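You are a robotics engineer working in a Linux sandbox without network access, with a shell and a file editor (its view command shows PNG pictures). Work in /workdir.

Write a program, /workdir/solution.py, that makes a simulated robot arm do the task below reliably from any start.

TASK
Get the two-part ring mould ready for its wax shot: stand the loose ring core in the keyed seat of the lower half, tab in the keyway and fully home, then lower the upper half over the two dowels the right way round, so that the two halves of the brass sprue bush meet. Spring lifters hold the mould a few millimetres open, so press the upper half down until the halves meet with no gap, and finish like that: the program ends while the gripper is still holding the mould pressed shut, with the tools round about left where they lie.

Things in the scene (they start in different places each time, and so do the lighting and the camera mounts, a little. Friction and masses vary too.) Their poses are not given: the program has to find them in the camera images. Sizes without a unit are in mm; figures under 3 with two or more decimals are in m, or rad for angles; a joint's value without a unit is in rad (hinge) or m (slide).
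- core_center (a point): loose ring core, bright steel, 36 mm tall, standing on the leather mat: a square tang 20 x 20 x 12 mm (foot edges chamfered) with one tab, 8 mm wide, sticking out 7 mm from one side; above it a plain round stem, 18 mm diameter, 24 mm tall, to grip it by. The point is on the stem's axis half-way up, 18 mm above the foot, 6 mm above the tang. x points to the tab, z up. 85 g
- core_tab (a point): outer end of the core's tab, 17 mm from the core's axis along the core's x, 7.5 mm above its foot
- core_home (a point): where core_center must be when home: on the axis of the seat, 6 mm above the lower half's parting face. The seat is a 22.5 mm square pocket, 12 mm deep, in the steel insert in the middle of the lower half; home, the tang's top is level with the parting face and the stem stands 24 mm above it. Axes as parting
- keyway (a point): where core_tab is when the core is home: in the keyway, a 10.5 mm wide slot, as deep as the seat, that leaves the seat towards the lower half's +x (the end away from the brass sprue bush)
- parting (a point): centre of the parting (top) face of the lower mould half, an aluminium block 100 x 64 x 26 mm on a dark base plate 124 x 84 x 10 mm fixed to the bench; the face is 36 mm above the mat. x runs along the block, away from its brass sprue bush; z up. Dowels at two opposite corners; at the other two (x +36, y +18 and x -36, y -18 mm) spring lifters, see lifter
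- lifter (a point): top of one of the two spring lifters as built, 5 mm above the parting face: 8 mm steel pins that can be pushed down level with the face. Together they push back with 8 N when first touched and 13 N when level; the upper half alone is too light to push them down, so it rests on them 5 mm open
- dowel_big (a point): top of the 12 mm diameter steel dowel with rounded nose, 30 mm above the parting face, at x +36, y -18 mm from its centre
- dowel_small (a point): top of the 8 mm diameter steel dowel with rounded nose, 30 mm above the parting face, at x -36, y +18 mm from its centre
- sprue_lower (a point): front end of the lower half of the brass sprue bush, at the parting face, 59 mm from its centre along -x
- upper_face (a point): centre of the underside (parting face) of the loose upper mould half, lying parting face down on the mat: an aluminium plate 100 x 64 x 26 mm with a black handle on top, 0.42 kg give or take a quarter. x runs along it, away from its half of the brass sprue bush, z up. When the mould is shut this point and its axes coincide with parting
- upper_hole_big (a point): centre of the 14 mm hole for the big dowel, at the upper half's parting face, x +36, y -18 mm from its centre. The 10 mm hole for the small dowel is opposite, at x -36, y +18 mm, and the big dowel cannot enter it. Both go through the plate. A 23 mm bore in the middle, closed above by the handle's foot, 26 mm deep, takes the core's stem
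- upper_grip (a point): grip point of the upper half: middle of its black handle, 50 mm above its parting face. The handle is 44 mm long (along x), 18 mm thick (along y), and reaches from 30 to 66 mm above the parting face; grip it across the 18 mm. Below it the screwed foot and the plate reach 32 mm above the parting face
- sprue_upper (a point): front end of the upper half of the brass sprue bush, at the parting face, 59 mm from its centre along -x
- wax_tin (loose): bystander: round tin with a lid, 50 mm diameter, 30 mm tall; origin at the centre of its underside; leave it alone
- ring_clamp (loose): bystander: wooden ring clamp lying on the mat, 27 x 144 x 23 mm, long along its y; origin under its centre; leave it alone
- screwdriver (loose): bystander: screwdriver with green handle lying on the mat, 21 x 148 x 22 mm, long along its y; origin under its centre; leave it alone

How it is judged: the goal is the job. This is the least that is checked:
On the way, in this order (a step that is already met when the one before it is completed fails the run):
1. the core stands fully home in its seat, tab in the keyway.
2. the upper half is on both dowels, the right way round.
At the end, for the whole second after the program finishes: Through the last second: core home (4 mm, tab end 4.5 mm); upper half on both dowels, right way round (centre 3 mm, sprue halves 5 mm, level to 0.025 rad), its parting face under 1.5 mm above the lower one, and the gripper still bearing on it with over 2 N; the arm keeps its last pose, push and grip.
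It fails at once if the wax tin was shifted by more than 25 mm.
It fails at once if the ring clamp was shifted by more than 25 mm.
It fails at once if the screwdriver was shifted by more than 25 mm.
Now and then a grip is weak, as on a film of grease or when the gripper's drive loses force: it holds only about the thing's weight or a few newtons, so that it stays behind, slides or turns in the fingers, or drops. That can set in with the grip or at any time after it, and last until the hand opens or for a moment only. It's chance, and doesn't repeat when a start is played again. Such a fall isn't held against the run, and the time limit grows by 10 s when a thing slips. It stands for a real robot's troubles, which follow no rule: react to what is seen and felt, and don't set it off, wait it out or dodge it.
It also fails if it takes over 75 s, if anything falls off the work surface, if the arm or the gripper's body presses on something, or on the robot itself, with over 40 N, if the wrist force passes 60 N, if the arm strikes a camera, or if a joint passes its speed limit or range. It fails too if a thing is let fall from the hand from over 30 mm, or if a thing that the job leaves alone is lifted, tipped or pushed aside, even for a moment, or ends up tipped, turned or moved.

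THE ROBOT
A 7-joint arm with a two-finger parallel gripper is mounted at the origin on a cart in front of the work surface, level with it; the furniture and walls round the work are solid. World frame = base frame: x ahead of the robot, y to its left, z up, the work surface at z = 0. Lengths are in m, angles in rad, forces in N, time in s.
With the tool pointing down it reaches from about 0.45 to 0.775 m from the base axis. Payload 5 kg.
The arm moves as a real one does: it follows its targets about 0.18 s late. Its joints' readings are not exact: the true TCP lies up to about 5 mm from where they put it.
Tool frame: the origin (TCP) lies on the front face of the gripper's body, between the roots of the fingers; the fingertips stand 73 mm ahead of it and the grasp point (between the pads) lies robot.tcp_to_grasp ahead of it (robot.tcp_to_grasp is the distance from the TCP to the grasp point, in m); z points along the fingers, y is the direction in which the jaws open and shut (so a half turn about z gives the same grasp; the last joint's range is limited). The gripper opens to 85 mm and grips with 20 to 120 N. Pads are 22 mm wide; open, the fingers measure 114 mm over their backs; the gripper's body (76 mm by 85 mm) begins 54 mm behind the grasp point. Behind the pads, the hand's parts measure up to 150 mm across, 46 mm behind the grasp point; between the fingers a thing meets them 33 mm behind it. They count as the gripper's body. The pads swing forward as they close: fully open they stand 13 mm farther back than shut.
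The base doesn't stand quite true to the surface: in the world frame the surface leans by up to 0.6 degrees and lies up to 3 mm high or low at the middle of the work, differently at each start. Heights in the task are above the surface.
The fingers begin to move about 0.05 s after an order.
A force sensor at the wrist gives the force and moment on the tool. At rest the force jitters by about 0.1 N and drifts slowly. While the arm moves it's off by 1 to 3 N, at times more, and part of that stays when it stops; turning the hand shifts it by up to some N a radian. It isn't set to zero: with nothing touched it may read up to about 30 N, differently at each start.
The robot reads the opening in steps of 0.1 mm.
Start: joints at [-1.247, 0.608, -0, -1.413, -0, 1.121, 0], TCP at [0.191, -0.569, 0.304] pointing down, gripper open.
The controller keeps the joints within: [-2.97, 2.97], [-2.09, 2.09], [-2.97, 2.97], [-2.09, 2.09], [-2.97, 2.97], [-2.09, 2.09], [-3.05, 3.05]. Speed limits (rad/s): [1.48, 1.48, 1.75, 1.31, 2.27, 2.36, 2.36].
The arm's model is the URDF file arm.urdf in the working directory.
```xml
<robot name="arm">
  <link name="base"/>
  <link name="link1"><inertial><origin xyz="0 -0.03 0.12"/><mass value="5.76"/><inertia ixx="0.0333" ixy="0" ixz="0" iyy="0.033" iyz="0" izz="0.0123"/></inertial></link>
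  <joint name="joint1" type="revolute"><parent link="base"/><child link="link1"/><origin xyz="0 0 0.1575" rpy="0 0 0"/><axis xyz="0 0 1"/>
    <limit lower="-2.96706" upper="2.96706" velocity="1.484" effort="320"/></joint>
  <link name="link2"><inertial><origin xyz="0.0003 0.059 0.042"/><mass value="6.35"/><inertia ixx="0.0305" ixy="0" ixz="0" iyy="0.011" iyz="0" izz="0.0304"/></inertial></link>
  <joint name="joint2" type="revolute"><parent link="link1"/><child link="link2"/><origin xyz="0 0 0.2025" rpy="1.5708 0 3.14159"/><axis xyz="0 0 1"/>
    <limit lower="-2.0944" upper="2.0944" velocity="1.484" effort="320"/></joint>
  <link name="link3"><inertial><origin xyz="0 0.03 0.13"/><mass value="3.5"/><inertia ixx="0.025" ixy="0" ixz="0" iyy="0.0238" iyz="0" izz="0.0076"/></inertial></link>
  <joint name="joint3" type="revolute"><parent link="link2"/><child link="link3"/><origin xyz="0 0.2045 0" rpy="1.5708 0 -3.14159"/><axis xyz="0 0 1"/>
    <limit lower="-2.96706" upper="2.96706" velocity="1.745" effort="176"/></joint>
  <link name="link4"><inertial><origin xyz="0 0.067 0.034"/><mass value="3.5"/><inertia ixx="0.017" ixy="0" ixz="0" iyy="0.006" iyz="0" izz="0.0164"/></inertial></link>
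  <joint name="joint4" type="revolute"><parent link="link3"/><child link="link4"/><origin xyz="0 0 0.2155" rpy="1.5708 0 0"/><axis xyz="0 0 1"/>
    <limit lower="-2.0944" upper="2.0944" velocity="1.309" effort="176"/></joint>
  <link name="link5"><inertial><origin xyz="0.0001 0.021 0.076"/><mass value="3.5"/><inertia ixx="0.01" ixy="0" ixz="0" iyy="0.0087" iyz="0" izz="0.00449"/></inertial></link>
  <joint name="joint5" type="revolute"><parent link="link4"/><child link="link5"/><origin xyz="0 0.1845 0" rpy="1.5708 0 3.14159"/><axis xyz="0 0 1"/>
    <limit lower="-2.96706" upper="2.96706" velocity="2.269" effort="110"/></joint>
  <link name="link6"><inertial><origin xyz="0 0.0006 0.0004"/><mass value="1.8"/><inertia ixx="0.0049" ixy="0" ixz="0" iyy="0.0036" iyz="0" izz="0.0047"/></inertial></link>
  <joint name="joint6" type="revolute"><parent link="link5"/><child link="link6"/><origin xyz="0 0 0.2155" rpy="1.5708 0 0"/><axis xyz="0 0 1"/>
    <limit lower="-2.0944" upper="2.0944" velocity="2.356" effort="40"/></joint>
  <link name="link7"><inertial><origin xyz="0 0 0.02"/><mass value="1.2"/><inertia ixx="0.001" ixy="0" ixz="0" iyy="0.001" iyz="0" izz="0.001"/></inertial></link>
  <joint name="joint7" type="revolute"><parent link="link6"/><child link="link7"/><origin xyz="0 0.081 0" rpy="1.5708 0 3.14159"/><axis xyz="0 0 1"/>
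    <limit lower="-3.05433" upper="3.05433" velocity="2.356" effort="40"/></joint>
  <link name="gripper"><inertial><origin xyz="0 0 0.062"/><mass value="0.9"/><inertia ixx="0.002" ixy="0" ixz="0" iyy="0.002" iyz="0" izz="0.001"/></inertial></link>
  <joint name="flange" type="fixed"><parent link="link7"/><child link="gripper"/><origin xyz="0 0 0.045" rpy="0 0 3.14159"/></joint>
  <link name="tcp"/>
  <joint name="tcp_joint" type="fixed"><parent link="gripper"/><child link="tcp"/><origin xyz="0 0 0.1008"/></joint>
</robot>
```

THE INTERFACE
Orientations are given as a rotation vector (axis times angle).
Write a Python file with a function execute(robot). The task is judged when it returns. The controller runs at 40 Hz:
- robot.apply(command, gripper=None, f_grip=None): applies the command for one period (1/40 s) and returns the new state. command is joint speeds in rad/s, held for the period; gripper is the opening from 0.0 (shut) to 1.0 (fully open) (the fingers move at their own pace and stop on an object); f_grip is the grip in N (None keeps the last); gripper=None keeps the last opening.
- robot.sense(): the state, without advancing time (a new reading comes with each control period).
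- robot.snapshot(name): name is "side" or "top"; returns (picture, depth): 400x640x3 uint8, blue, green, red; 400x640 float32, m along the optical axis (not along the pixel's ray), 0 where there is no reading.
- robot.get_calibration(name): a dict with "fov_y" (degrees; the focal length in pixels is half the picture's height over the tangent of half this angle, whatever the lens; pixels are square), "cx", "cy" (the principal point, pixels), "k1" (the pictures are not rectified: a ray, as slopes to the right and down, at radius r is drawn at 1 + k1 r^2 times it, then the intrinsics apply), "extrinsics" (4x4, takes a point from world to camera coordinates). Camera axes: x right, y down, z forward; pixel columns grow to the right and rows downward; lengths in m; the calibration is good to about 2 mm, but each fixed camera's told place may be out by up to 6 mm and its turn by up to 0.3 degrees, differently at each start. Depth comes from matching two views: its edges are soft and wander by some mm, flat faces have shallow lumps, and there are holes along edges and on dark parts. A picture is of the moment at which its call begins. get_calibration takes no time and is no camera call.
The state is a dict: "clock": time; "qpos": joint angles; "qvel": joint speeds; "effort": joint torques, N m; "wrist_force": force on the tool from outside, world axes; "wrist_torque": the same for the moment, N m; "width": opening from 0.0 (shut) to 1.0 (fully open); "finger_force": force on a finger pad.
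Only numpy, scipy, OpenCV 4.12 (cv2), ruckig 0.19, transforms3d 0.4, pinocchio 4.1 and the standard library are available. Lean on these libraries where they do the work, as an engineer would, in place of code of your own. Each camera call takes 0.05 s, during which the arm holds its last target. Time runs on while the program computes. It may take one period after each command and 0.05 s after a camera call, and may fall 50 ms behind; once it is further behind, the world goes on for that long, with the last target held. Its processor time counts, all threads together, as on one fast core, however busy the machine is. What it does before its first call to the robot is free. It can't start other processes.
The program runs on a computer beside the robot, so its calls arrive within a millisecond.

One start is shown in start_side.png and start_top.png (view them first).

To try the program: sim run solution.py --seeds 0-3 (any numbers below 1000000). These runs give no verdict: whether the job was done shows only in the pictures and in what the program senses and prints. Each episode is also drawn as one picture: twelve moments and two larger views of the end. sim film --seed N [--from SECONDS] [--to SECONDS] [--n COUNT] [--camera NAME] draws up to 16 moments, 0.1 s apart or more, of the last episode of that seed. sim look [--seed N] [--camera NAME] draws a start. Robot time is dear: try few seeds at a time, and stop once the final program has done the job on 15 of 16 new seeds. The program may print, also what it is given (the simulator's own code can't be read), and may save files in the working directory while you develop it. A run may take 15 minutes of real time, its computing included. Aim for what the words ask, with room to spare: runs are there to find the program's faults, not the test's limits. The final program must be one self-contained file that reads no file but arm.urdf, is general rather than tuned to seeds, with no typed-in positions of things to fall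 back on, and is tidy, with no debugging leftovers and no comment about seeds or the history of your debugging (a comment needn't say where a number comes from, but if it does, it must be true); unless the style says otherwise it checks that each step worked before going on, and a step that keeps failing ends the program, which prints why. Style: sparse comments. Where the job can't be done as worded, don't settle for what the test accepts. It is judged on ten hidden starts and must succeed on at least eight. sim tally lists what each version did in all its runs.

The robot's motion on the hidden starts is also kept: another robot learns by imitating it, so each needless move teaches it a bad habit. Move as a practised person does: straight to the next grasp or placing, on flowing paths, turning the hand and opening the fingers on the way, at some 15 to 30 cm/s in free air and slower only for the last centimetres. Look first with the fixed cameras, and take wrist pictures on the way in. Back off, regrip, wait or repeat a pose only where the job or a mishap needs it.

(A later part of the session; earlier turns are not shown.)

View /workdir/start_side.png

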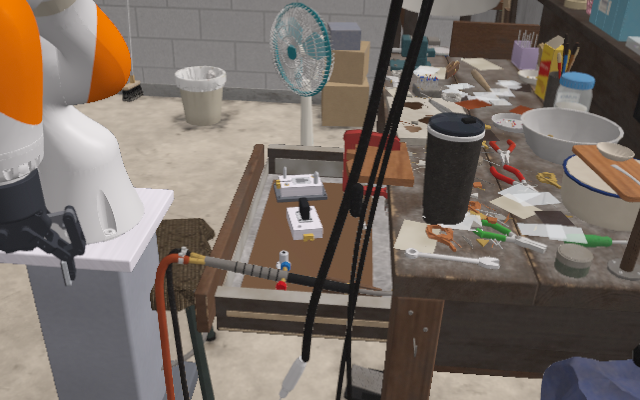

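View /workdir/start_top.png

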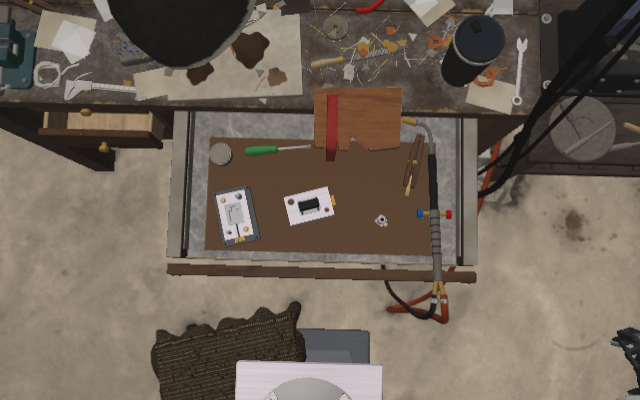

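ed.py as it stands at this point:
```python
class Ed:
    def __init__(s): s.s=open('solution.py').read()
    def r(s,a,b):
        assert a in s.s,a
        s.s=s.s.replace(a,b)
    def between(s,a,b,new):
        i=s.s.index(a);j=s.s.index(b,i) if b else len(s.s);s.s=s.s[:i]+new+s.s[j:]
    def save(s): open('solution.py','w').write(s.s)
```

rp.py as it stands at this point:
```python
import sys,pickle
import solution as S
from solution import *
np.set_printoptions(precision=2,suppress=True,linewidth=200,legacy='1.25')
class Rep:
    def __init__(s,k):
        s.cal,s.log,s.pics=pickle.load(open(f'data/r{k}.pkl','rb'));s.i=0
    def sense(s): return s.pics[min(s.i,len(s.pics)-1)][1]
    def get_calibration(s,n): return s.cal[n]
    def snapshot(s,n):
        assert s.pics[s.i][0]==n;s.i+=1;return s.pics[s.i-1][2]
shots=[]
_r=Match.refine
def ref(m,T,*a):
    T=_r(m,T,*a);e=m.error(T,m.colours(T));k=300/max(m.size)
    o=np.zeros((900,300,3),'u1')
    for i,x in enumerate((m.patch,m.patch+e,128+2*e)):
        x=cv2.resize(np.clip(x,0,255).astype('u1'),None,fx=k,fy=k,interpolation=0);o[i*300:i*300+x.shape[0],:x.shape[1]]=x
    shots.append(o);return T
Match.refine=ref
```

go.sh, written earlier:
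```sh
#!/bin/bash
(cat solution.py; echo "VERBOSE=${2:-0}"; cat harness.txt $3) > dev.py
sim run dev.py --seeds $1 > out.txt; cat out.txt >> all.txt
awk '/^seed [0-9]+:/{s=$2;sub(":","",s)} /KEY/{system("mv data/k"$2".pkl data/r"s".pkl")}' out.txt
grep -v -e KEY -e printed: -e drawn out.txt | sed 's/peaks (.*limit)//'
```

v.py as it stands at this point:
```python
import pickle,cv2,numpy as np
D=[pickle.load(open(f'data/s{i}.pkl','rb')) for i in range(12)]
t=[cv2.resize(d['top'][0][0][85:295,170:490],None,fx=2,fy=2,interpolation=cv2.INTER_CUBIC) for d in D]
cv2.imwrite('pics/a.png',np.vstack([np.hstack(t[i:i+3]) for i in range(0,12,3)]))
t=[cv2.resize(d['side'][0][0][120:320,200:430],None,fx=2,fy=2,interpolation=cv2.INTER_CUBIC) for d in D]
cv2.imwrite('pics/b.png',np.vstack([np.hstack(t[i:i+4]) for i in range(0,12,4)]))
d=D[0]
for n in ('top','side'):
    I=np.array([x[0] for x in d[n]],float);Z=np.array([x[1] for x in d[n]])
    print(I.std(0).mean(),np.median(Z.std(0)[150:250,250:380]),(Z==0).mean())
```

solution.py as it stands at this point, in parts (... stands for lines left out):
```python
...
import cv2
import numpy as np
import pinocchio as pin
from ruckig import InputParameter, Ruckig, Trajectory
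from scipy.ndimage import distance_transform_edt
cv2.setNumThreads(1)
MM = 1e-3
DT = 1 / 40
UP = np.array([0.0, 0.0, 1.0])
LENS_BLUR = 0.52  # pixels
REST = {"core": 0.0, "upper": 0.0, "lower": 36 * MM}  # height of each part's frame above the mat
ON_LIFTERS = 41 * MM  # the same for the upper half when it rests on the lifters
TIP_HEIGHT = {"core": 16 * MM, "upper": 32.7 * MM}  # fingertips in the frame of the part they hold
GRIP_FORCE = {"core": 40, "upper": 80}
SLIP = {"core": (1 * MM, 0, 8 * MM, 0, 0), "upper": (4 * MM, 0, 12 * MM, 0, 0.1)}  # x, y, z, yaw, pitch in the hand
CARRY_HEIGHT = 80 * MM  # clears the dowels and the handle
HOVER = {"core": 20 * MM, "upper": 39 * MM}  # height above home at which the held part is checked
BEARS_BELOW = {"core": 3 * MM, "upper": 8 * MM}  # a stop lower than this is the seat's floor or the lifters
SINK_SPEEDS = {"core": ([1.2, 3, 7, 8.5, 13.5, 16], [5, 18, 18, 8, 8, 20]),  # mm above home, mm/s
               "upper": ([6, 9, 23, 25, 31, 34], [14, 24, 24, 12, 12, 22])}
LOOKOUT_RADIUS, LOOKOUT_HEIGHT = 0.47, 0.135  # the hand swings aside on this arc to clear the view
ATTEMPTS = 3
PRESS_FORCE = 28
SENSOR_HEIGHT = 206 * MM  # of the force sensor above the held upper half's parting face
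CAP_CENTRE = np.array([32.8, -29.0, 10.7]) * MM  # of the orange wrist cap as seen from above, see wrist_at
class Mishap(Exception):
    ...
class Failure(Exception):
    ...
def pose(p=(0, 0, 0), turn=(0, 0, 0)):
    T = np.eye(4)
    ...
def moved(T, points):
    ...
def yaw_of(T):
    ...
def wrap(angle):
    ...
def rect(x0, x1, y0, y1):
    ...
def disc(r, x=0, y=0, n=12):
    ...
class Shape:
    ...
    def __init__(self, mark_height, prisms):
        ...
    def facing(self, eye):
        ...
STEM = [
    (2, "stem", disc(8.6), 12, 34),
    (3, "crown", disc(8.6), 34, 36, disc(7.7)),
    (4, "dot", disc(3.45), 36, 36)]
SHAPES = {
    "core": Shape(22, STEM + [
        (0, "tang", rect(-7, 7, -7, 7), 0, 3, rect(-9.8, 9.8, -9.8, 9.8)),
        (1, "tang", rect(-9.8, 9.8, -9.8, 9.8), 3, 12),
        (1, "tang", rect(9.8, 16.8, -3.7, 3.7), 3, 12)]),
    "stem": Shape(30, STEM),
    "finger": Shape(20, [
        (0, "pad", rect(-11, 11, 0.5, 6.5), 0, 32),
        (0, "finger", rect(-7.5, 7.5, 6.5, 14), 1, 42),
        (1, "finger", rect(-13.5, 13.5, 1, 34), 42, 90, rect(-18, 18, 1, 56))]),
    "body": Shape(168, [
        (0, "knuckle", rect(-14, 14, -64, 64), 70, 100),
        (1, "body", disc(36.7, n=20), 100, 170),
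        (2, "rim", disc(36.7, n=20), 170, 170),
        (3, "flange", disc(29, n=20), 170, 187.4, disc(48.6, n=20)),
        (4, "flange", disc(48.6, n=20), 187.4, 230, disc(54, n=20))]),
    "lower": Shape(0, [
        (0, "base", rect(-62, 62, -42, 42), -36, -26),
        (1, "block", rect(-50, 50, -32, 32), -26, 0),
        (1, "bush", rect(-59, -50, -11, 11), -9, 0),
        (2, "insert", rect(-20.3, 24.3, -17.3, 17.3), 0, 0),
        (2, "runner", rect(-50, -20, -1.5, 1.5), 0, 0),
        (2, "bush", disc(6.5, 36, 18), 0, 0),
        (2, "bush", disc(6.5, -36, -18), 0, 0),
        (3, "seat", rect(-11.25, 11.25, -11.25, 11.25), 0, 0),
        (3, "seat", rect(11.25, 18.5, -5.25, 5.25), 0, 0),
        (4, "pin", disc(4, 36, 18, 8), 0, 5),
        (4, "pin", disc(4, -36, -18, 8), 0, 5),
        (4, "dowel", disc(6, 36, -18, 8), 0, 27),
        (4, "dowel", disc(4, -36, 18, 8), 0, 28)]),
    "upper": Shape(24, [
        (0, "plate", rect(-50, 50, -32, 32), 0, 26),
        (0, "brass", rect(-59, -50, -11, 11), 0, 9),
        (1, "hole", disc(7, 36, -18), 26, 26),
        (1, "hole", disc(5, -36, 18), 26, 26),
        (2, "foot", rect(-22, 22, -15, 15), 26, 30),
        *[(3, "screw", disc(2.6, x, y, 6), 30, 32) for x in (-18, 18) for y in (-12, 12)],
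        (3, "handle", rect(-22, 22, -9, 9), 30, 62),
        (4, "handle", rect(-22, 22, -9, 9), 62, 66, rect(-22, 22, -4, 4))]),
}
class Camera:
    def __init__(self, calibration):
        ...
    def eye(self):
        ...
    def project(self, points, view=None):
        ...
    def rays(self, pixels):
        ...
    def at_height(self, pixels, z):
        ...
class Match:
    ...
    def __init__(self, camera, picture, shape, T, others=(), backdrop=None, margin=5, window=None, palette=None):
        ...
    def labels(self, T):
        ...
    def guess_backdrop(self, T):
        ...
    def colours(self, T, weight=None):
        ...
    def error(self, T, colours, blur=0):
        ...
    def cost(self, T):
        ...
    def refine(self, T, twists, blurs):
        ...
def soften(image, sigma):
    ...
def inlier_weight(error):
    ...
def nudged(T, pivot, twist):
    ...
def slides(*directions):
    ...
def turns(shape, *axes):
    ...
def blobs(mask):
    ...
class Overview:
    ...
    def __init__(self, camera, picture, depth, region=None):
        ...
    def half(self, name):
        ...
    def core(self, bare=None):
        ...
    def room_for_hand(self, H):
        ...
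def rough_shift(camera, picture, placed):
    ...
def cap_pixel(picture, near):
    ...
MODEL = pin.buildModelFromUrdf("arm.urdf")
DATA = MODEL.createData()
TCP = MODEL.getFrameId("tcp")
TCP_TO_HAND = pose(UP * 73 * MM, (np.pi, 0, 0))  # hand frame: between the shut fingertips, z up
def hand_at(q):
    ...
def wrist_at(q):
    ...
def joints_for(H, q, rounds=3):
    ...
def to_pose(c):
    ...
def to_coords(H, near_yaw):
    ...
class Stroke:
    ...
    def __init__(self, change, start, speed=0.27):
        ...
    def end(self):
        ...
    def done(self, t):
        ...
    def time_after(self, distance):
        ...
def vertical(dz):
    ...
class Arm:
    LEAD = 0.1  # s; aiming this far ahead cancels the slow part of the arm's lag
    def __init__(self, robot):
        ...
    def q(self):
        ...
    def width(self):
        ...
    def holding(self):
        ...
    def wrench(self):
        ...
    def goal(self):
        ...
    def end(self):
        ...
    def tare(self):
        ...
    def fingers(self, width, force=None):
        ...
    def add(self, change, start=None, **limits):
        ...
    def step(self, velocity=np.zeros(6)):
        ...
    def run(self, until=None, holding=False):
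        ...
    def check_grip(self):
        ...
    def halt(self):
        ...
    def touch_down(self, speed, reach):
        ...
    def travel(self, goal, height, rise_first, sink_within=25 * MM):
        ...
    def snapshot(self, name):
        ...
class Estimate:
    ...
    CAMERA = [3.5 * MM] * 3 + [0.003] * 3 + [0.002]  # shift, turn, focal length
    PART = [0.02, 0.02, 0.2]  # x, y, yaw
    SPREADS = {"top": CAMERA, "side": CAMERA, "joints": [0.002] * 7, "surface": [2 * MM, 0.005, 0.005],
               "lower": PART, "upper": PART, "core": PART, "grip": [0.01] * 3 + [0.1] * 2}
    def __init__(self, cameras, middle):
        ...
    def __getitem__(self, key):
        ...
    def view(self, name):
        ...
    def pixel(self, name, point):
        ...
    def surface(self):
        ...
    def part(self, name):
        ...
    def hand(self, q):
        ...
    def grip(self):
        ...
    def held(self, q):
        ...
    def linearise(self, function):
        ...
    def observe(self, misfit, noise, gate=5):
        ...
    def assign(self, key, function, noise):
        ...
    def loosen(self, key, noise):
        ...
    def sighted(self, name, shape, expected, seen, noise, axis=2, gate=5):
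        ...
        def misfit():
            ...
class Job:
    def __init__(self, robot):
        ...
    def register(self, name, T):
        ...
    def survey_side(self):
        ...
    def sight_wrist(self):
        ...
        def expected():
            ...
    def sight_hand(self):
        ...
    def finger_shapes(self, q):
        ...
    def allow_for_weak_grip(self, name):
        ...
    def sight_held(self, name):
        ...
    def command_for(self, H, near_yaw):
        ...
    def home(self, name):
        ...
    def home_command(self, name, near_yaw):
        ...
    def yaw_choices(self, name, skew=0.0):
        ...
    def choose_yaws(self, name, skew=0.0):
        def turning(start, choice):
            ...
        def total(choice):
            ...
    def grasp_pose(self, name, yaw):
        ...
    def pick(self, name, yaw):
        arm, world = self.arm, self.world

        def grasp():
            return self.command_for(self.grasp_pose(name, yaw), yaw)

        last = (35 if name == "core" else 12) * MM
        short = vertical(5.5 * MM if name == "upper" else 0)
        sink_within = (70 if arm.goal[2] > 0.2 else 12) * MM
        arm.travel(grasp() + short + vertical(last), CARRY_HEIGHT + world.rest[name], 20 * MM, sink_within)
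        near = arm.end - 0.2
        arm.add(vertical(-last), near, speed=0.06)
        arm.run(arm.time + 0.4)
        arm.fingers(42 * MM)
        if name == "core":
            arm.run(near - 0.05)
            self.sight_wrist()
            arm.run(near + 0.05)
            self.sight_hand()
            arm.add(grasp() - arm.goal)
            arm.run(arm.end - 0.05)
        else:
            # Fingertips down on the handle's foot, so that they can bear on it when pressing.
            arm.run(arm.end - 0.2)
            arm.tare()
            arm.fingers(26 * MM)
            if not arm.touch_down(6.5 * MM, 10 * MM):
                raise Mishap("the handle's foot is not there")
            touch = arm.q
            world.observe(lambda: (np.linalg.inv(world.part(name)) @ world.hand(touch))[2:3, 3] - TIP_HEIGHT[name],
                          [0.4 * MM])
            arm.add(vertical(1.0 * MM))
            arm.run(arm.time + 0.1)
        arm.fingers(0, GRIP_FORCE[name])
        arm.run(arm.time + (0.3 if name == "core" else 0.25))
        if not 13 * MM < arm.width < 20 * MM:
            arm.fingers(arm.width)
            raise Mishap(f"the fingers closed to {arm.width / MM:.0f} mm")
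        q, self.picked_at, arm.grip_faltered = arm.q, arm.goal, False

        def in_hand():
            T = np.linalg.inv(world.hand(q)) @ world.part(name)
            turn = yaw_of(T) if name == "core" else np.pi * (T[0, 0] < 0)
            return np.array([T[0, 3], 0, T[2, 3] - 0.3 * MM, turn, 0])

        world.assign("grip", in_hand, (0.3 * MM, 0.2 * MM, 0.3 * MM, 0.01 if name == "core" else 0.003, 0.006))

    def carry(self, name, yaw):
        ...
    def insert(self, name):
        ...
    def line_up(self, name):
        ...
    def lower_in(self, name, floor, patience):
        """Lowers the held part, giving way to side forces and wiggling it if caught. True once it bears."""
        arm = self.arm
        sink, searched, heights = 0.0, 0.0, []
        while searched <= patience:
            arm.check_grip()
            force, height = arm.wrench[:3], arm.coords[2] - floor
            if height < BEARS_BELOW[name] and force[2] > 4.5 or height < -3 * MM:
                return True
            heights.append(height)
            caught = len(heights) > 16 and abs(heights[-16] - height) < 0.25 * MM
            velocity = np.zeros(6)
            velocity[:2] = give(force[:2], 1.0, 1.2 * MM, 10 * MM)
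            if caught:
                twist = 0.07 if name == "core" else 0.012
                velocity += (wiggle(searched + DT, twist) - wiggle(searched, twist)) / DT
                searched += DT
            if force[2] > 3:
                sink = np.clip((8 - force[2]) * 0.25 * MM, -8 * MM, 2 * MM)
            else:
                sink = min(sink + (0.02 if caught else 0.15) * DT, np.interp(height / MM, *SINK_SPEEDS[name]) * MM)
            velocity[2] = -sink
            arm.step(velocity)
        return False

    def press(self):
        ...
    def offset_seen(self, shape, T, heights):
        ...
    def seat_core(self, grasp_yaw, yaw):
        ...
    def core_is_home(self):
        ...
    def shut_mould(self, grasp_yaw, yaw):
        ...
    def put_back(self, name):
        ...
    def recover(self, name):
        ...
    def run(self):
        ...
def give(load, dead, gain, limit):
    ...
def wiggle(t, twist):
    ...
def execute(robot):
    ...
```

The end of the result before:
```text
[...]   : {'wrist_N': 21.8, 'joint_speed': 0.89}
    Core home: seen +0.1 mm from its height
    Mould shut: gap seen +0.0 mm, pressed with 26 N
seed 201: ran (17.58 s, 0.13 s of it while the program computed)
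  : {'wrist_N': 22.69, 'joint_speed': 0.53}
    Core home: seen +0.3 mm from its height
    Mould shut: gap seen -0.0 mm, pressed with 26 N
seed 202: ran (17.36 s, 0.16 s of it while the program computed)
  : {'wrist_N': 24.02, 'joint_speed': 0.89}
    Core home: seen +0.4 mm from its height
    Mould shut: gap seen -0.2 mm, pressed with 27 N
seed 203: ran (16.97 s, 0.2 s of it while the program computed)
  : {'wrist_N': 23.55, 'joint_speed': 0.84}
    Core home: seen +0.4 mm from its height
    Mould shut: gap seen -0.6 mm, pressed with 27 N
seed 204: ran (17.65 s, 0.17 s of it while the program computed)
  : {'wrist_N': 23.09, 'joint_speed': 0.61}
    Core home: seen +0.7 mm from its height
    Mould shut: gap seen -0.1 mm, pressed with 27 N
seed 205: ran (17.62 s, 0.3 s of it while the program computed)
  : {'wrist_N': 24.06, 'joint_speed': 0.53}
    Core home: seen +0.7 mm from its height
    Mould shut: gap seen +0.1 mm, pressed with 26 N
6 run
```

```bash
cd /workdir; f(){ sim run solution.py --seeds $1 | tee -a final2.txt | grep -v -e printed: -e drawn | sed 's/peaks (.*limit)//'; }; f 206-210; f 211-215; sim tally; python3 - <<'E'
import re,cv2,numpy as np
F=re.findall(r'seed (2\d\d) drawn, picture: (\S+)',open('final2.txt').read());t=[]
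for s,f in F:
    i=cv2.resize(cv2.imread(f)[835:965,830:950],None,fx=3.3,fy=3.3,interpolation=cv2.INTER_CUBIC);cv2.putText(i,s,(5,20),0,.7,(0,255,255),2);t.append(i)
cv2.imwrite('pics/a.png',np.vstack([np.hstack(t[i:i+4]) for i in range(0,16,4)]))
E
```

View /workdir/pics/a.png

```text
seed 206: ran (19.07 s, 0.17 s of it while the program computed)
  : {'wrist_N': 23.85, 'joint_speed': 0.84}
    Core home: seen +0.2 mm from its height
    Mould shut: gap seen -0.1 mm, pressed with 26 N
seed 207: ran (16.77 s, 0.2 s of it while the program computed)
  : {'wrist_N': 22.86, 'joint_speed': 0.69}
    Core home: seen +1.2 mm from its height
    Mould shut: gap seen -0.1 mm, pressed with 26 N
seed 208: ran (23.32 s, 0.25 s of it while the program computed)
  : {'wrist_N': 22.2, 'joint_speed': 0.8}
    Trouble with the core part: it slipped out of the fingers
    Core home: seen +0.8 mm from its height
    Mould shut: gap seen +0.6 mm, pressed with 25 N
seed 209: ran (19.37 s, 0.3 s of it while the program computed)
  : {'wrist_N': 22.79, 'joint_speed': 0.86}
    Core home: seen +0.7 mm from its height
    Mould shut: gap seen +0.0 mm, pressed with 27 N
seed 210: ran (28.85 s, 0.23 s of it while the program computed)
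  : {'wrist_N': 22.97, 'joint_speed': 0.78}
    Trouble with the core part: it slipped out of the fingers
    Core home: seen -0.3 mm from its height
    Trouble with the upper part: it slipped out of the fingers
    Mould shut: gap seen -0.6 mm, pressed with 25 N
5 run
seed 211: ran (23.26 s, 0.13 s of it while the program computed)
  : {'wrist_N': 23.53, 'joint_speed': 0.79}
    Core home: seen +0.4 mm from its height
    Trouble with the upper part: it slipped out of the fingers
    Mould shut: gap seen -0.2 mm, pressed with 26 N
seed 212: ran (15.3 s, 0.3 s of it while the program computed)
  : {'wrist_N': 7.45, 'joint_speed': 0.42}
    Trouble with the core part: the fingers closed to 24 mm
    Trouble with the core part: the fingers closed to 24 mm
    Trouble with the core part: the fingers closed to 24 mm
    Stopped: the core part failed 3 times
seed 213: ran (16.89 s, 0.14 s of it while the program computed)
  : {'wrist_N': 24.25, 'joint_speed': 0.81}
    Core home: seen +0.5 mm from its height
    Mould shut: gap seen +0.2 mm, pressed with 26 N
seed 214: ran (17.84 s, 0.12 s of it while the program computed)
  : {'wrist_N': 21.16, 'joint_speed': 0.89}
    Core home: seen +0.4 mm from its height
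    Mould shut: gap seen +0.0 mm, pressed with 25 N
seed 215: ran (17.38 s, 0.13 s of it while the program computed)
  : {'wrist_N': 24.22, 'joint_speed': 0.52}
    Core home: seen +0.2 mm from its height
    Mould shut: gap seen -0.3 mm, pressed with 26 N
5 run
version 1, cap.py: 12 runs, on seeds 0-11; peak wrist force 0 N, highest fall 0 mm, largest shift of a thing to be left alone 0 mm
version 2, p1.py: 1 runs, on seeds 0; peak wrist force 7 N, highest fall 0 mm, largest shift of a thing to be left alone 0 mm
version 3, dev.py: 2 runs, on seeds 0-1; peak wrist force 64 N, highest fall 0 mm, largest shift of a thing to be left alone 0 mm
version 4, dev.py: 4 runs, on seeds 0-3; peak wrist force 61 N, highest fall 0 mm, largest shift of a thing to be left alone 0 mm
version 5, dev.py: 6 runs, on seeds 0-5; peak wrist force 62 N, highest fall 0 mm, largest shift of a thing to be left alone 0 mm
version 6, dev.py: 6 runs, on seeds 4-9; peak wrist force 26 N, highest fall 0 mm, largest shift of a thing to be left alone 0 mm
version 7, dev.py: 3 runs, on seeds 0-2; peak wrist force 33 N, highest fall 12 mm, largest shift of a thing to be left alone 0 mm
version 8, dev.py: 4 runs, on seeds 1,3-5; peak wrist force 46 N, highest fall 16 mm, largest shift of a thing to be left alone 0 mm
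version 9, cap.py: 24 runs, on seeds 20-43; peak wrist force 0 N, highest fall 0 mm, largest shift of a thing to be left alone 0 mm
version 10, solution.py: 6 runs, on seeds 100-105; peak wrist force 60 N, highest fall 0 mm, largest shift of a thing to be left alone 0 mm
version 11, dev.py: 1 runs, on seeds 105; peak wrist force 24 N, highest fall 0 mm, largest shift of a thing to be left alone 0 mm
version 12, solution.py as it stands: 17 runs, on seeds 105,200-215; peak wrist force 24 N, highest fall 0 mm, largest shift of a thing to be left alone 0 mm
```

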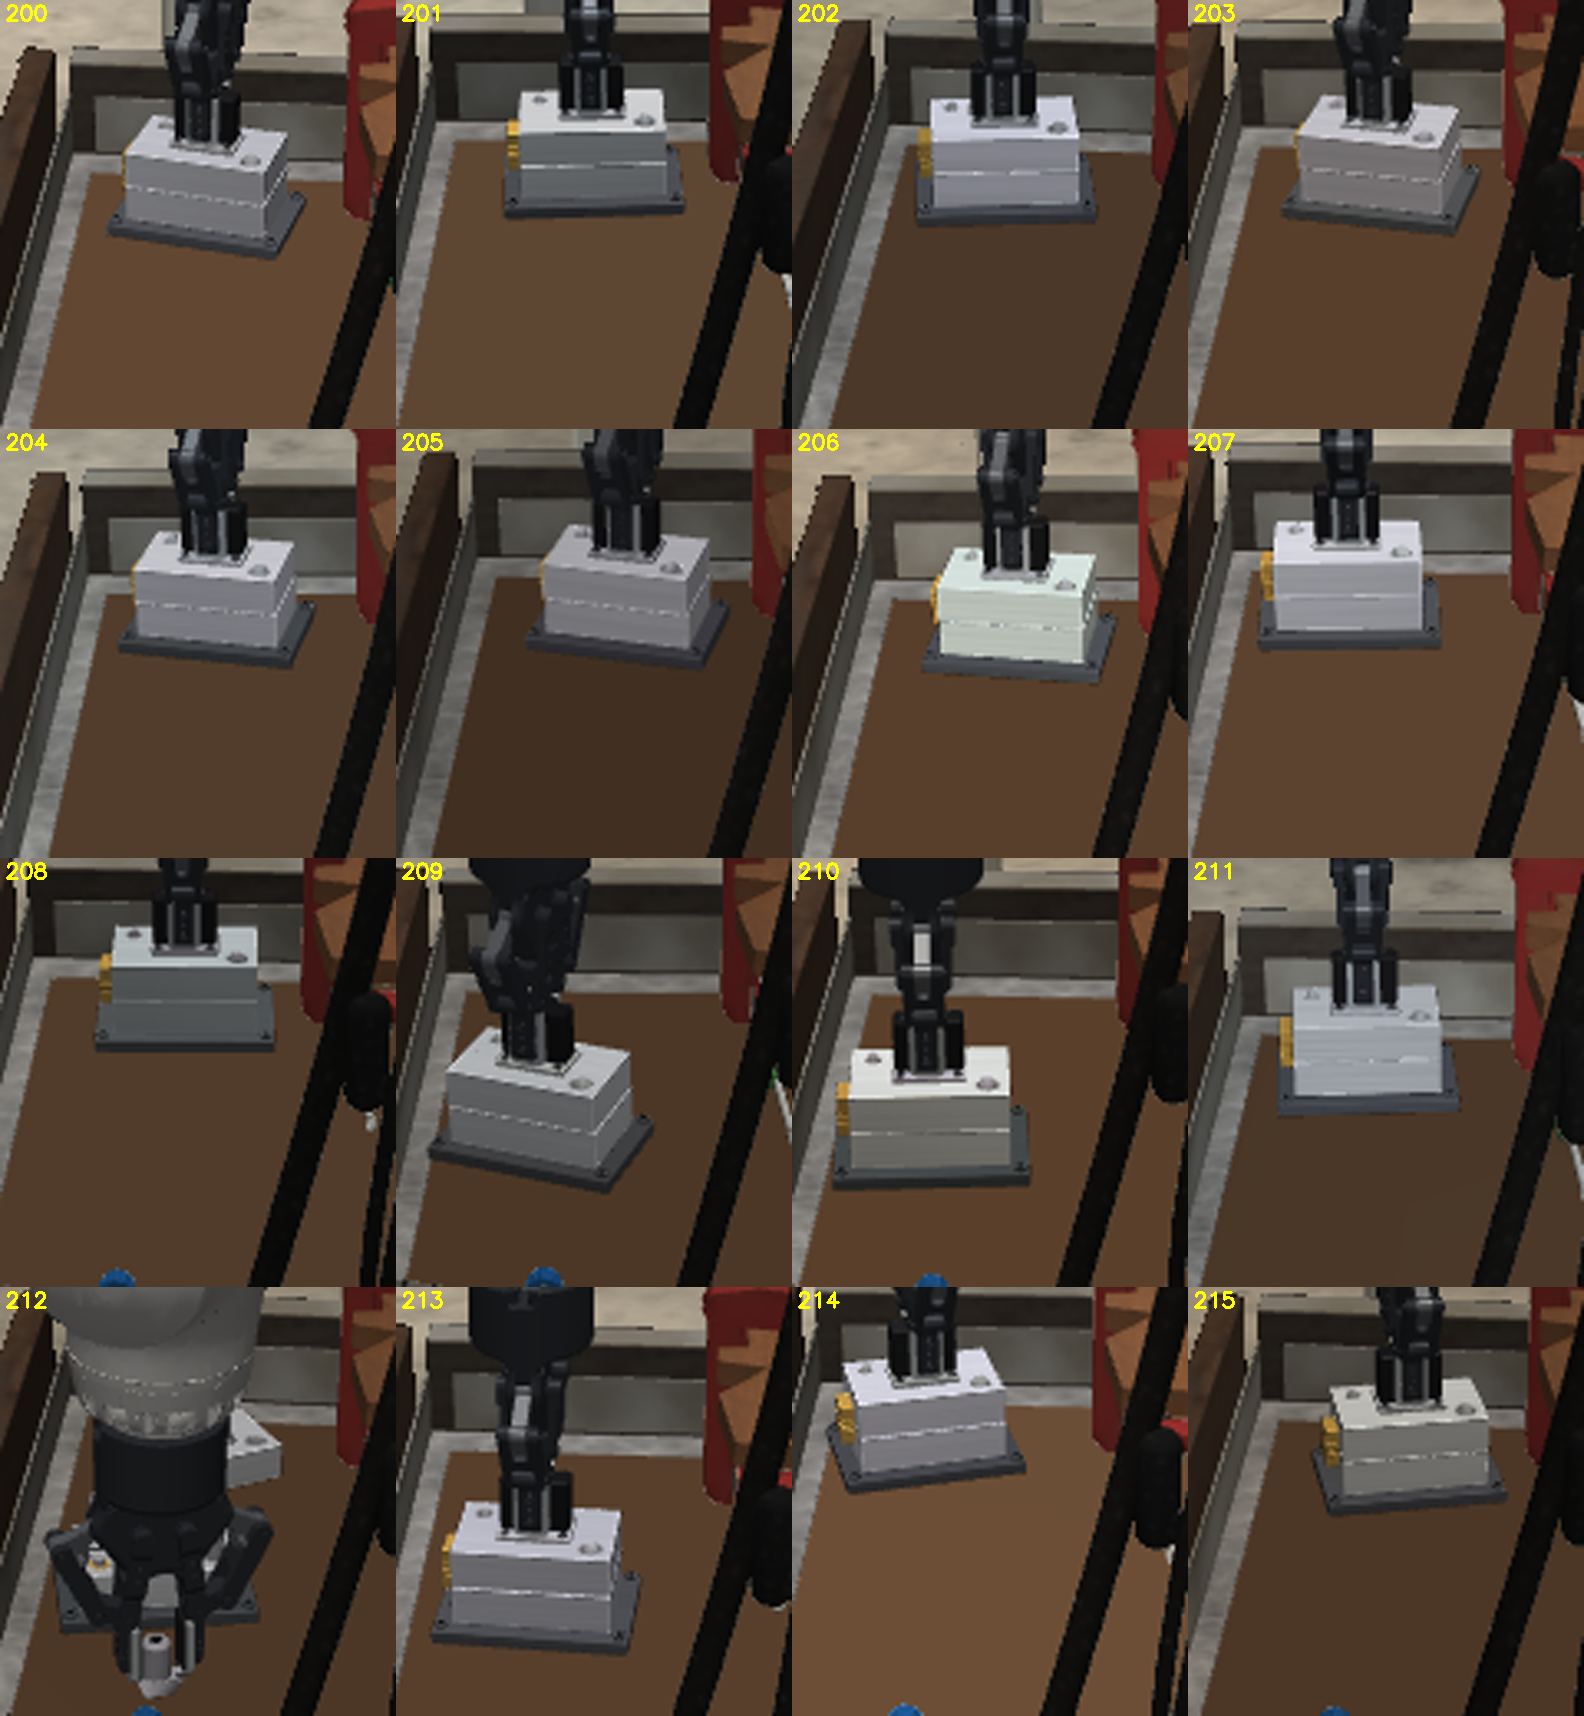

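```bash
cd /workdir; python3 - <<'E'
from ed import *
e=Ed()
e.r('''    def add(self, change''','''    def wait_for_fingers(self):
        widths = []
        for _ in range(int(2 / DT)):
            self.step()
            widths.append(self.width)
            arrived = abs(self.state["width"] - self.opening) < 0.02
            if arrived or len(widths) > 6 and np.ptp(widths[-3:]) < 0.25 * MM:
                return

    def add(self, change''')
e.r('arm.run(arm.time + (0.3 if name == "core" else 0.25))','arm.wait_for_fingers()')
e.r("arm.fingers(28 * MM)\n        arm.run(arm.time + 0.15)","arm.fingers(28 * MM)\n        arm.wait_for_fingers()")
e.r("4 * MM))\n        arm.run(arm.time + 0.2)","4 * MM))\n        arm.wait_for_fingers()")
e.save()
E
./go.sh 212 1 | cut -c1-150; python3 - <<'E'
import pickle
for k in (212,4,9):
    _,log,_=pickle.load(open(f'/workdir/data/r{k}.pkl','rb'))
    print(k,[round(float(l[2]['width'])*85,1) for l in log if l[1]==0][:20])
E
```

```text
seed 212: ran (14.87 s, 0.23 s of it while the program computed)
  : {'wrist_N': 7.68, 'joint_speed': 0.42}
     obs survey_side [-0.28 -0.18] True
     obs survey_side [-0.22 -0.22] True
     obs survey_side [-0.18  0.33] True
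     obs sight_wrist [-2.17  2.72] True
     obs sight_hand [0.41 0.48] True
    Trouble with the core part: the fingers closed to 24 mm
     obs sight_wrist [-0.42  0.51] True
     obs sight_hand [0.01 0.3 ] True
    Trouble with the core part: the fingers closed to 24 mm
     obs sight_wrist [-0.28  0.19] True
     obs sight_hand [-0.01  0.24] True
    Trouble with the core part: the fingers closed to 24 mm
    Stopped: the core part failed 3 times
1 run
212 [42.0, 42.0, 39.6, 36.1, 32.4, 28.8, 25.3, 24.2, 24.2, 24.0, 42.0, 42.0, 39.6, 36.1, 32.4, 28.8, 25.3, 24.4, 24.4, 24.4]
4 [42.0, 42.0, 39.6, 36.1, 32.4, 28.8, 25.1, 21.4, 17.9, 16.6, 16.6, 16.6, 16.6, 16.6, 16.6, 16.6, 16.6, 16.5, 16.5, 16.5]
9 [42.0, 42.0, 39.6, 36.1, 32.4, 28.8, 25.0, 21.3, 17.6, 16.3, 16.3, 16.3, 16.3, 16.3, 16.3, 16.3, 16.3, 16.3, 16.3, 16.3]
```

```bash
cd /workdir; python3 - <<'E'
from rp import *
t=[]
for k in (212,4,6,7,8,9):
    r=Rep(k);j=Job(r);j.sight_wrist();j.sight_hand();w=j.world
    L=[l[2] for l in r.log if l[1]==0];s=L[9];v,J=w.linearise(lambda:(np.linalg.inv(w.part('core'))@w.hand(s['qpos']))[:3,3])
    print(k,v*1e3,np.sqrt(np.diag(J@w.P@J.T))*1e3,'rel yaw',round(np.degrees(wrap(yaw_of(w.hand(s['qpos']))-w['core'][2]))),'width',round(s['width']*85,1),'ff',round(s['finger_force']),'Fz',round(s['wrist_force'][2]-L[0]['wrist_force'][2],1))
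r=Rep(212);j=Job(r);u,v=j.side.project(j.world.part('core')[:3,3]).astype(int)
cv2.imwrite('pics/a.png',np.hstack([cv2.resize(r.pics[i][2][0][v-35:v+10,u-22:u+22],None,fx=14,fy=14,interpolation=cv2.INTER_CUBIC) for i in (1,-2)]))
E
```

View /workdir/pics/a.png

```text
212 [-0.01 -0.02 15.98] [0.99 1.49 1.12] rel yaw -97 width 24.0 ff 39 Fz 5.5
4 [ 0.4   0.07 16.28] [1.18 1.33 1.18] rel yaw -70 width 16.6 ff 42 Fz 22.4
6 [-0.19  0.01 16.04] [0.94 1.54 1.21] rel yaw 99 width 16.5 ff 56 Fz 16.6
7 [-0.11  0.01 15.9 ] [1.52 0.93 1.13] rel yaw 105 width 16.3 ff 40 Fz 9.8
8 [-0.13 -0.04 15.89] [1.45 1.06 1.18] rel yaw 84 width 16.3 ff 39 Fz 9.6
9 [ 0.06  0.16 16.14] [0.95 1.54 1.15] rel yaw 83 width 16.3 ff 40 Fz 9.5
```

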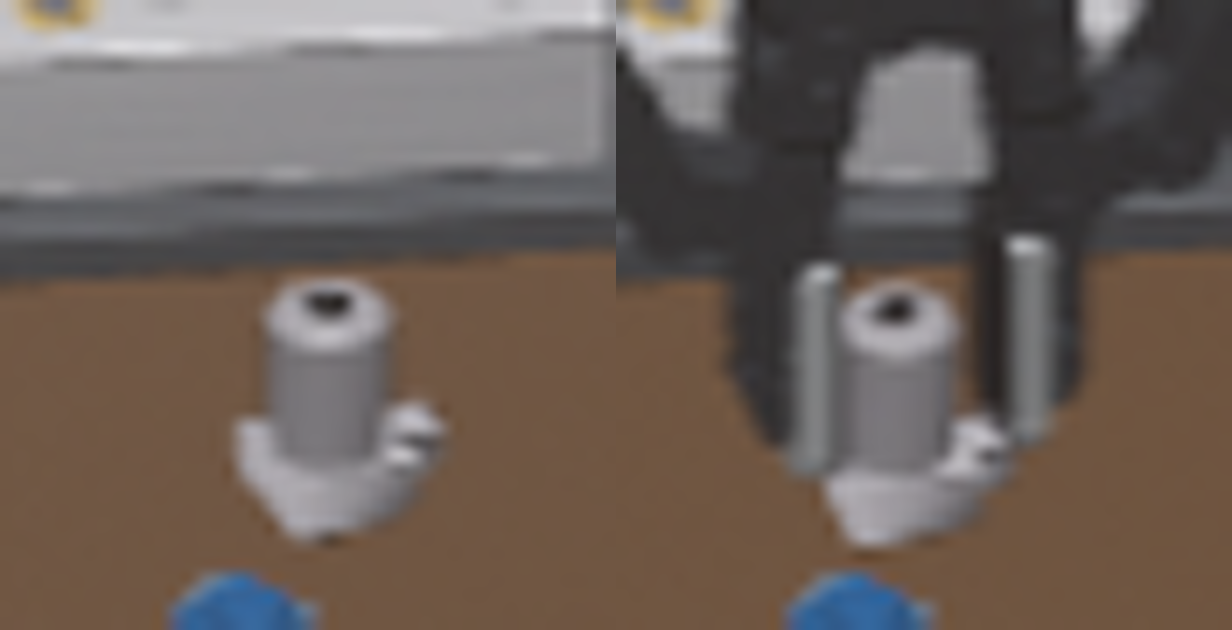

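```bash
cd /workdir; python3 - <<'E'
from ed import *
e=Ed()
e.r('TIP_HEIGHT = {"core": 16 * MM','TIP_HEIGHT = {"core": 20 * MM')
e.r("# fingertips in the frame of the part they hold","# height of the hand frame in the part that it holds")
e.r("or height < -3 * MM","or height < -6 * MM")
e.r('''        if not 13 * MM < arm.width < 20 * MM:
''','''        if name == "core" and arm.width > 18.2 * MM:
            print("The fingers caught the tang; gripping higher")
            arm.fingers(arm.width + 6 * MM)
            arm.wait_for_fingers()
            arm.add(vertical(4 * MM))
            arm.run()
            arm.fingers(0, GRIP_FORCE[name])
            arm.wait_for_fingers()
        if not 13 * MM < arm.width < 20 * MM:
''')
e.save()
E
f(){ sim run solution.py --seeds $1 | tee -a final3.txt | grep -v -e printed: -e drawn | sed 's/peaks (.*limit)//'; }; f 212; f 300-304
```

```text
seed 212: ran (16.74 s, 0.17 s of it while the program computed)
  : {'wrist_N': 24.98, 'joint_speed': 0.89}
    Core home: seen -0.7 mm from its height
    Mould shut: gap seen -0.2 mm, pressed with 26 N
1 run
seed 300: ran (17.86 s, 0.18 s of it while the program computed)
  : {'wrist_N': 24.1, 'joint_speed': 0.88}
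    Core home: seen +0.8 mm from its height
    Mould shut: gap seen +0.0 mm, pressed with 26 N
seed 301: ran (18.03 s, 0.16 s of it while the program computed)
  : {'wrist_N': 24.69, 'joint_speed': 0.77}
    Core home: seen +0.7 mm from its height
    Mould shut: gap seen +0.0 mm, pressed with 25 N
seed 302: ran (16.69 s, 0.14 s of it while the program computed)
  : {'wrist_N': 26.29, 'joint_speed': 0.79}
    Core home: seen -0.1 mm from its height
    Mould shut: gap seen -0.2 mm, pressed with 25 N
seed 303: ran (18.37 s, 0.14 s of it while the program computed)
  : {'wrist_N': 23.95, 'joint_speed': 0.63}
    Core home: seen -0.3 mm from its height
    Mould shut: gap seen -0.5 mm, pressed with 26 N
seed 304: ran (18.37 s, 0.19 s of it while the program computed)
  : {'wrist_N': 22.94, 'joint_speed': 0.58}
    Core home: seen +1.2 mm from its height
    Mould shut: gap seen +0.7 mm, pressed with 27 N
5 run
```

```bash
cd /workdir; f(){ sim run solution.py --seeds $1 | tee -a final3.txt | grep -v -e printed: -e drawn | sed 's/peaks (.*limit)//'; }; f 305-310; f 311-315; sim tally | tail -3; grep -n "#" solution.py; python3 - <<'E'
import re,cv2,numpy as np
F=re.findall(r'seed (3\d\d) drawn, picture: (\S+)',open('final3.txt').read());t=[]
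for s,f in F:
    i=cv2.resize(cv2.imread(f)[835:965,830:950],None,fx=3.3,fy=3.3,interpolation=cv2.INTER_CUBIC);cv2.putText(i,s,(5,20),0,.7,(0,255,255),2);t.append(i)
cv2.imwrite('pics/a.png',np.vstack([np.hstack(t[i:i+4]) for i in range(0,16,4)]))
E
```

View /workdir/pics/a.png

```text
seed 305: ran (16.95 s, 0.15 s of it while the program computed)
  : {'wrist_N': 24.37, 'joint_speed': 0.56}
    Core home: seen +0.4 mm from its height
    Mould shut: gap seen -0.7 mm, pressed with 26 N
seed 306: ran (16.78 s, 0.18 s of it while the program computed)
  : {'wrist_N': 23.26, 'joint_speed': 0.77}
    Core home: seen +0.4 mm from its height
    Mould shut: gap seen -0.2 mm, pressed with 27 N
seed 307: ran (16.84 s, 0.17 s of it while the program computed)
  : {'wrist_N': 23.45, 'joint_speed': 0.89}
    Core home: seen +0.6 mm from its height
    Mould shut: gap seen +0.4 mm, pressed with 27 N
seed 308: ran (18.52 s, 0.17 s of it while the program computed)
  : {'wrist_N': 22.54, 'joint_speed': 0.64}
    Core home: seen +0.0 mm from its height
    Mould shut: gap seen -0.4 mm, pressed with 25 N
seed 309: ran (17.07 s, 0.12 s of it while the program computed)
  : {'wrist_N': 22.9, 'joint_speed': 0.88}
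    Core home: seen +0.6 mm from its height
    Mould shut: gap seen -0.1 mm, pressed with 25 N
seed 310: ran (18.42 s, 0.19 s of it while the program computed)
  : {'wrist_N': 22.93, 'joint_speed': 0.79}
    Core home: seen -0.1 mm from its height
    Mould shut: gap seen -0.5 mm, pressed with 26 N
6 run
seed 311: ran (17.51 s, 0.18 s of it while the program computed)
  : {'wrist_N': 22.64, 'joint_speed': 0.57}
    Core home: seen +0.8 mm from its height
    Mould shut: gap seen +0.1 mm, pressed with 26 N
seed 312: ran (17.64 s, 0.17 s of it while the program computed)
  : {'wrist_N': 24.53, 'joint_speed': 0.79}
    Core home: seen -0.3 mm from its height
    Mould shut: gap seen -0.6 mm, pressed with 26 N
seed 313: ran (17.81 s, 0.16 s of it while the program computed)
  : {'wrist_N': 23.19, 'joint_speed': 0.81}
    Core home: seen +0.2 mm from its height
    Mould shut: gap seen -0.2 mm, pressed with 26 N
seed 314: ran (16.83 s, 0.13 s of it while the program computed)
  : {'wrist_N': 23.82, 'joint_speed': 0.83}
    Core home: seen +0.3 mm from its height
    Mould shut: gap seen -0.4 mm, pressed with 26 N
seed 315: ran (17.86 s, 0.16 s of it while the program computed)
  : {'wrist_N': 23.42, 'joint_speed': 0.89}
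    Core home: seen +0.9 mm from its height
    Mould shut: gap seen +0.0 mm, pressed with 25 N
5 run
version 12, solution.py: 17 runs, on seeds 105,200-215; peak wrist force 24 N, highest fall 0 mm, largest shift of a thing to be left alone 0 mm
version 13, dev.py: 1 runs, on seeds 212; peak wrist force 8 N, highest fall 0 mm, largest shift of a thing to be left alone 0 mm
version 14, solution.py as it stands: 17 runs, on seeds 212,300-315; peak wrist force 26 N, highest fall 0 mm, largest shift of a thing to be left alone 0 mm
12:LENS_BLUR = 0.52  # pixels
13:REST = {"core": 0.0, "upper": 0.0, "lower": 36 * MM}  # height of each part's frame above the mat
14:ON_LIFTERS = 41 * MM  # the same for the upper half when it rests on the lifters
15:TIP_HEIGHT = {"core": 20 * MM, "upper": 32.7 * MM}  # height of the hand frame in the part that it holds
17:SLIP = {"core": (1 * MM, 0, 8 * MM, 0, 0), "upper": (4 * MM, 0, 12 * MM, 0, 0.1)}  # x, y, z, yaw, pitch in the hand
18:CARRY_HEIGHT = 80 * MM  # clears the dowels and the handle
19:HOVER = {"core": 20 * MM, "upper": 39 * MM}  # height above home at which the held part is checked
20:BEARS_BELOW = {"core": 3 * MM, "upper": 8 * MM}  # a stop lower than this is the seat's floor or the lifters
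21:SINK_SPEEDS = {"core": ([1.2, 3, 7, 8.5, 13.5, 16], [5, 18, 18, 8, 8, 20]),  # mm above home, mm/s
23:LOOKOUT_RADIUS, LOOKOUT_HEIGHT = 0.47, 0.135  # the hand swings aside on this arc to clear the view
26:SENSOR_HEIGHT = 206 * MM  # of the force sensor above the held upper half's parting face
27:CAP_CENTRE = np.array([32.8, -29.0, 10.7]) * MM  # of the orange wrist cap as seen from above, see wrist_at
57:# ---------------------------------------------------------------- shapes (mm)
144:# ---------------------------------------------------------------- vision
422:# ---------------------------------------------------------------- arm
427:TCP_TO_HAND = pose(UP * 73 * MM, (np.pi, 0, 0))  # hand frame: between the shut fingertips, z up
443:    used = [0, 1, 3, 4, 5, 6]  # joint 3 stays put, which keeps the elbow up
494:    LEAD = 0.1  # s; aiming this far ahead cancels the slow part of the arm's lag
601:# ---------------------------------------------------------------- estimate
605:    CAMERA = [3.5 * MM] * 3 + [0.003] * 3 + [0.002]  # shift, turn, focal length
606:    PART = [0.02, 0.02, 0.2]  # x, y, yaw
693:# ---------------------------------------------------------------- the job
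800:        # The core arrives with the jaws across the side camera's view, so that it shows between them.
848:            # Fingertips down on the handle's foot, so that they can bear on it when pressing.
1016:        slid = 30 * MM  # the most that the part can hang below its grip
```

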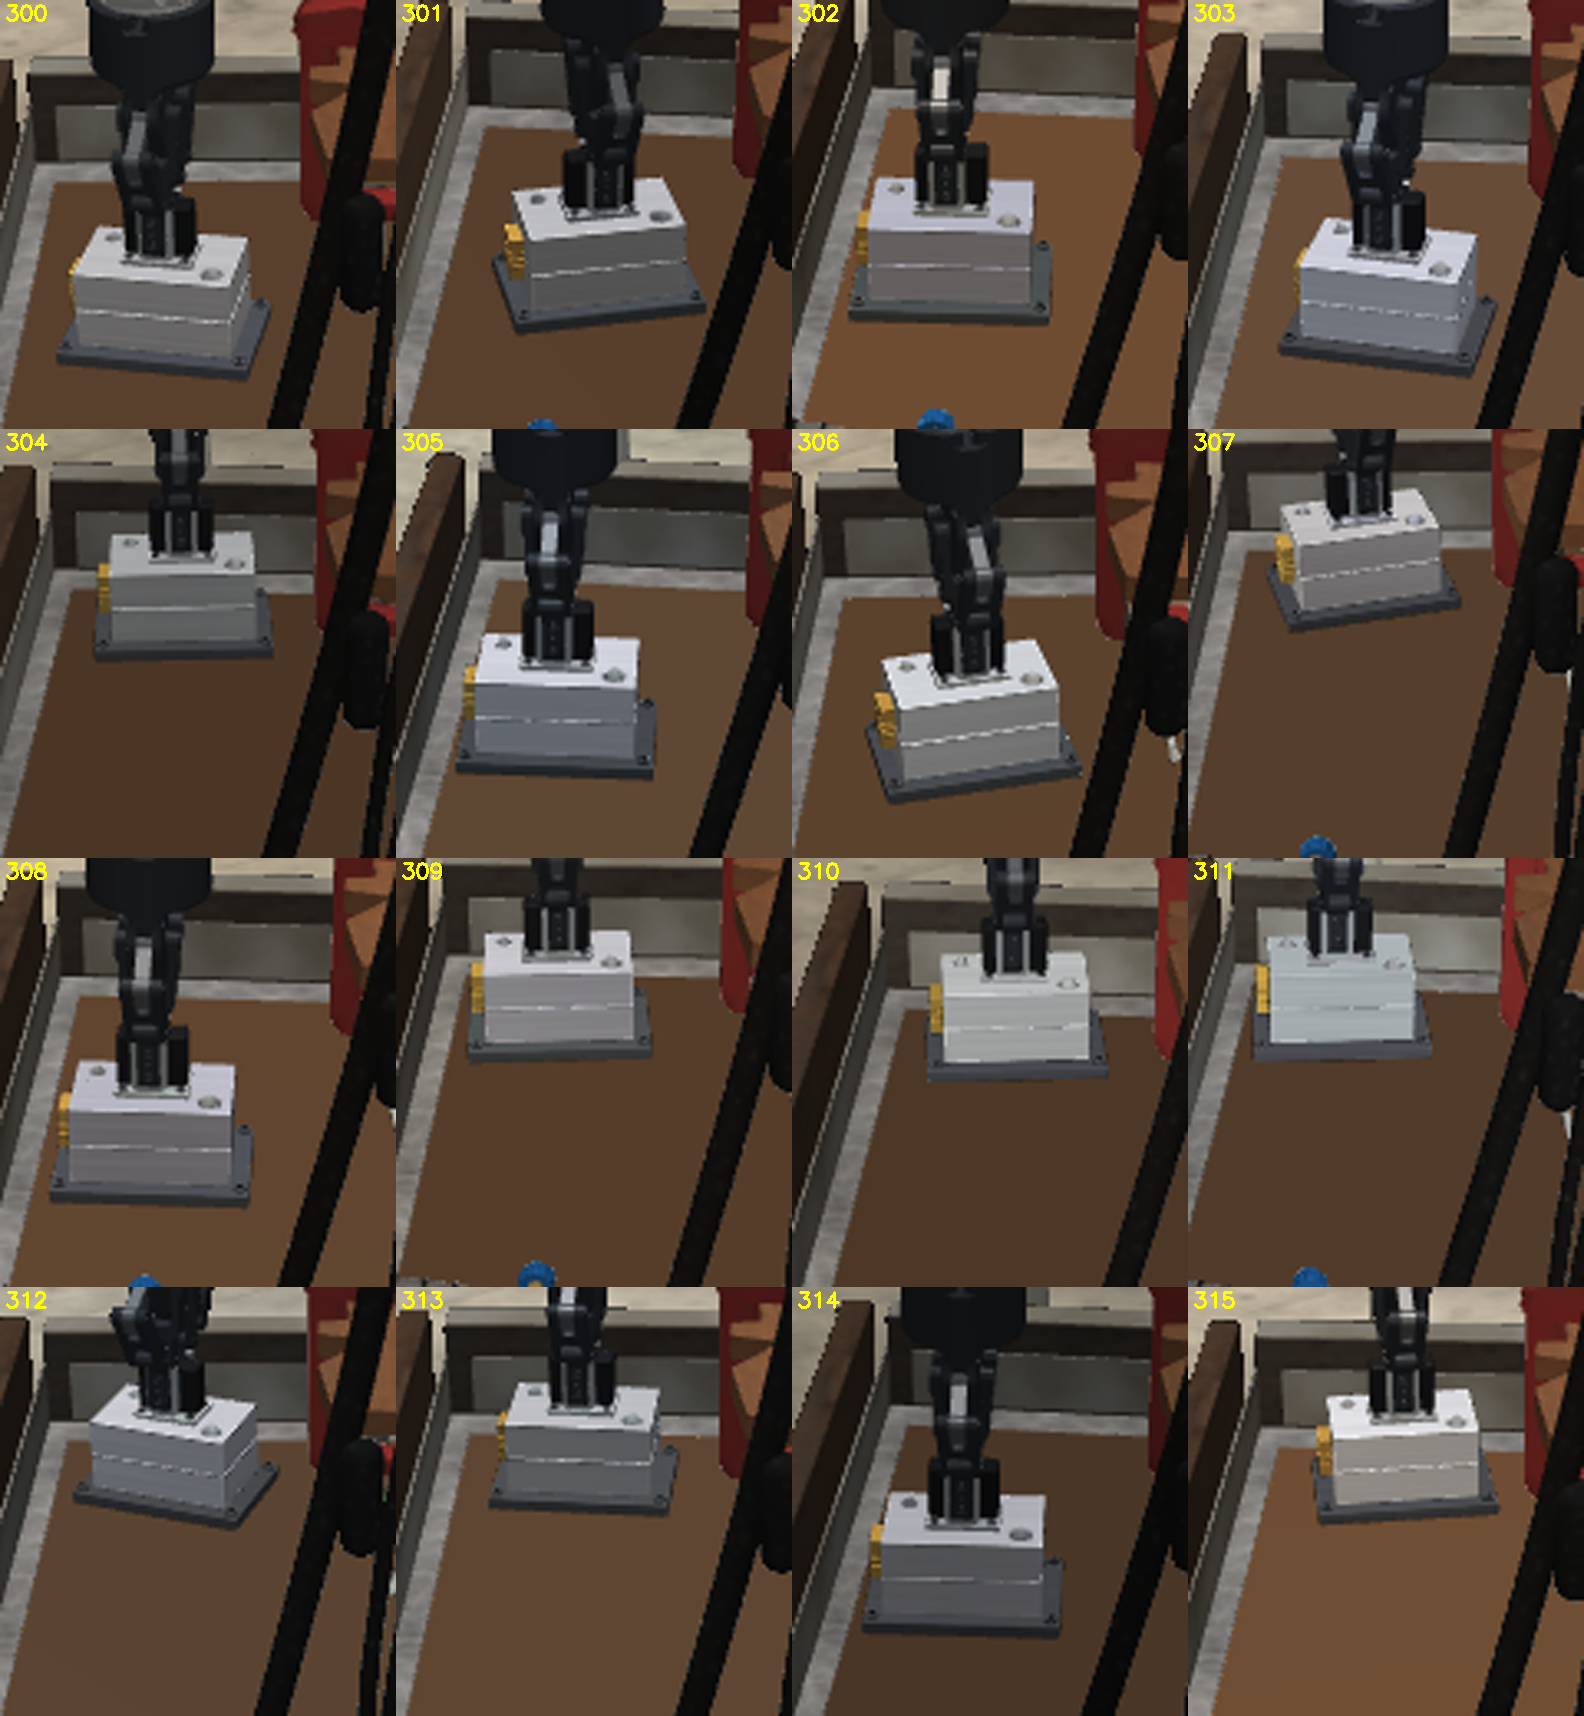

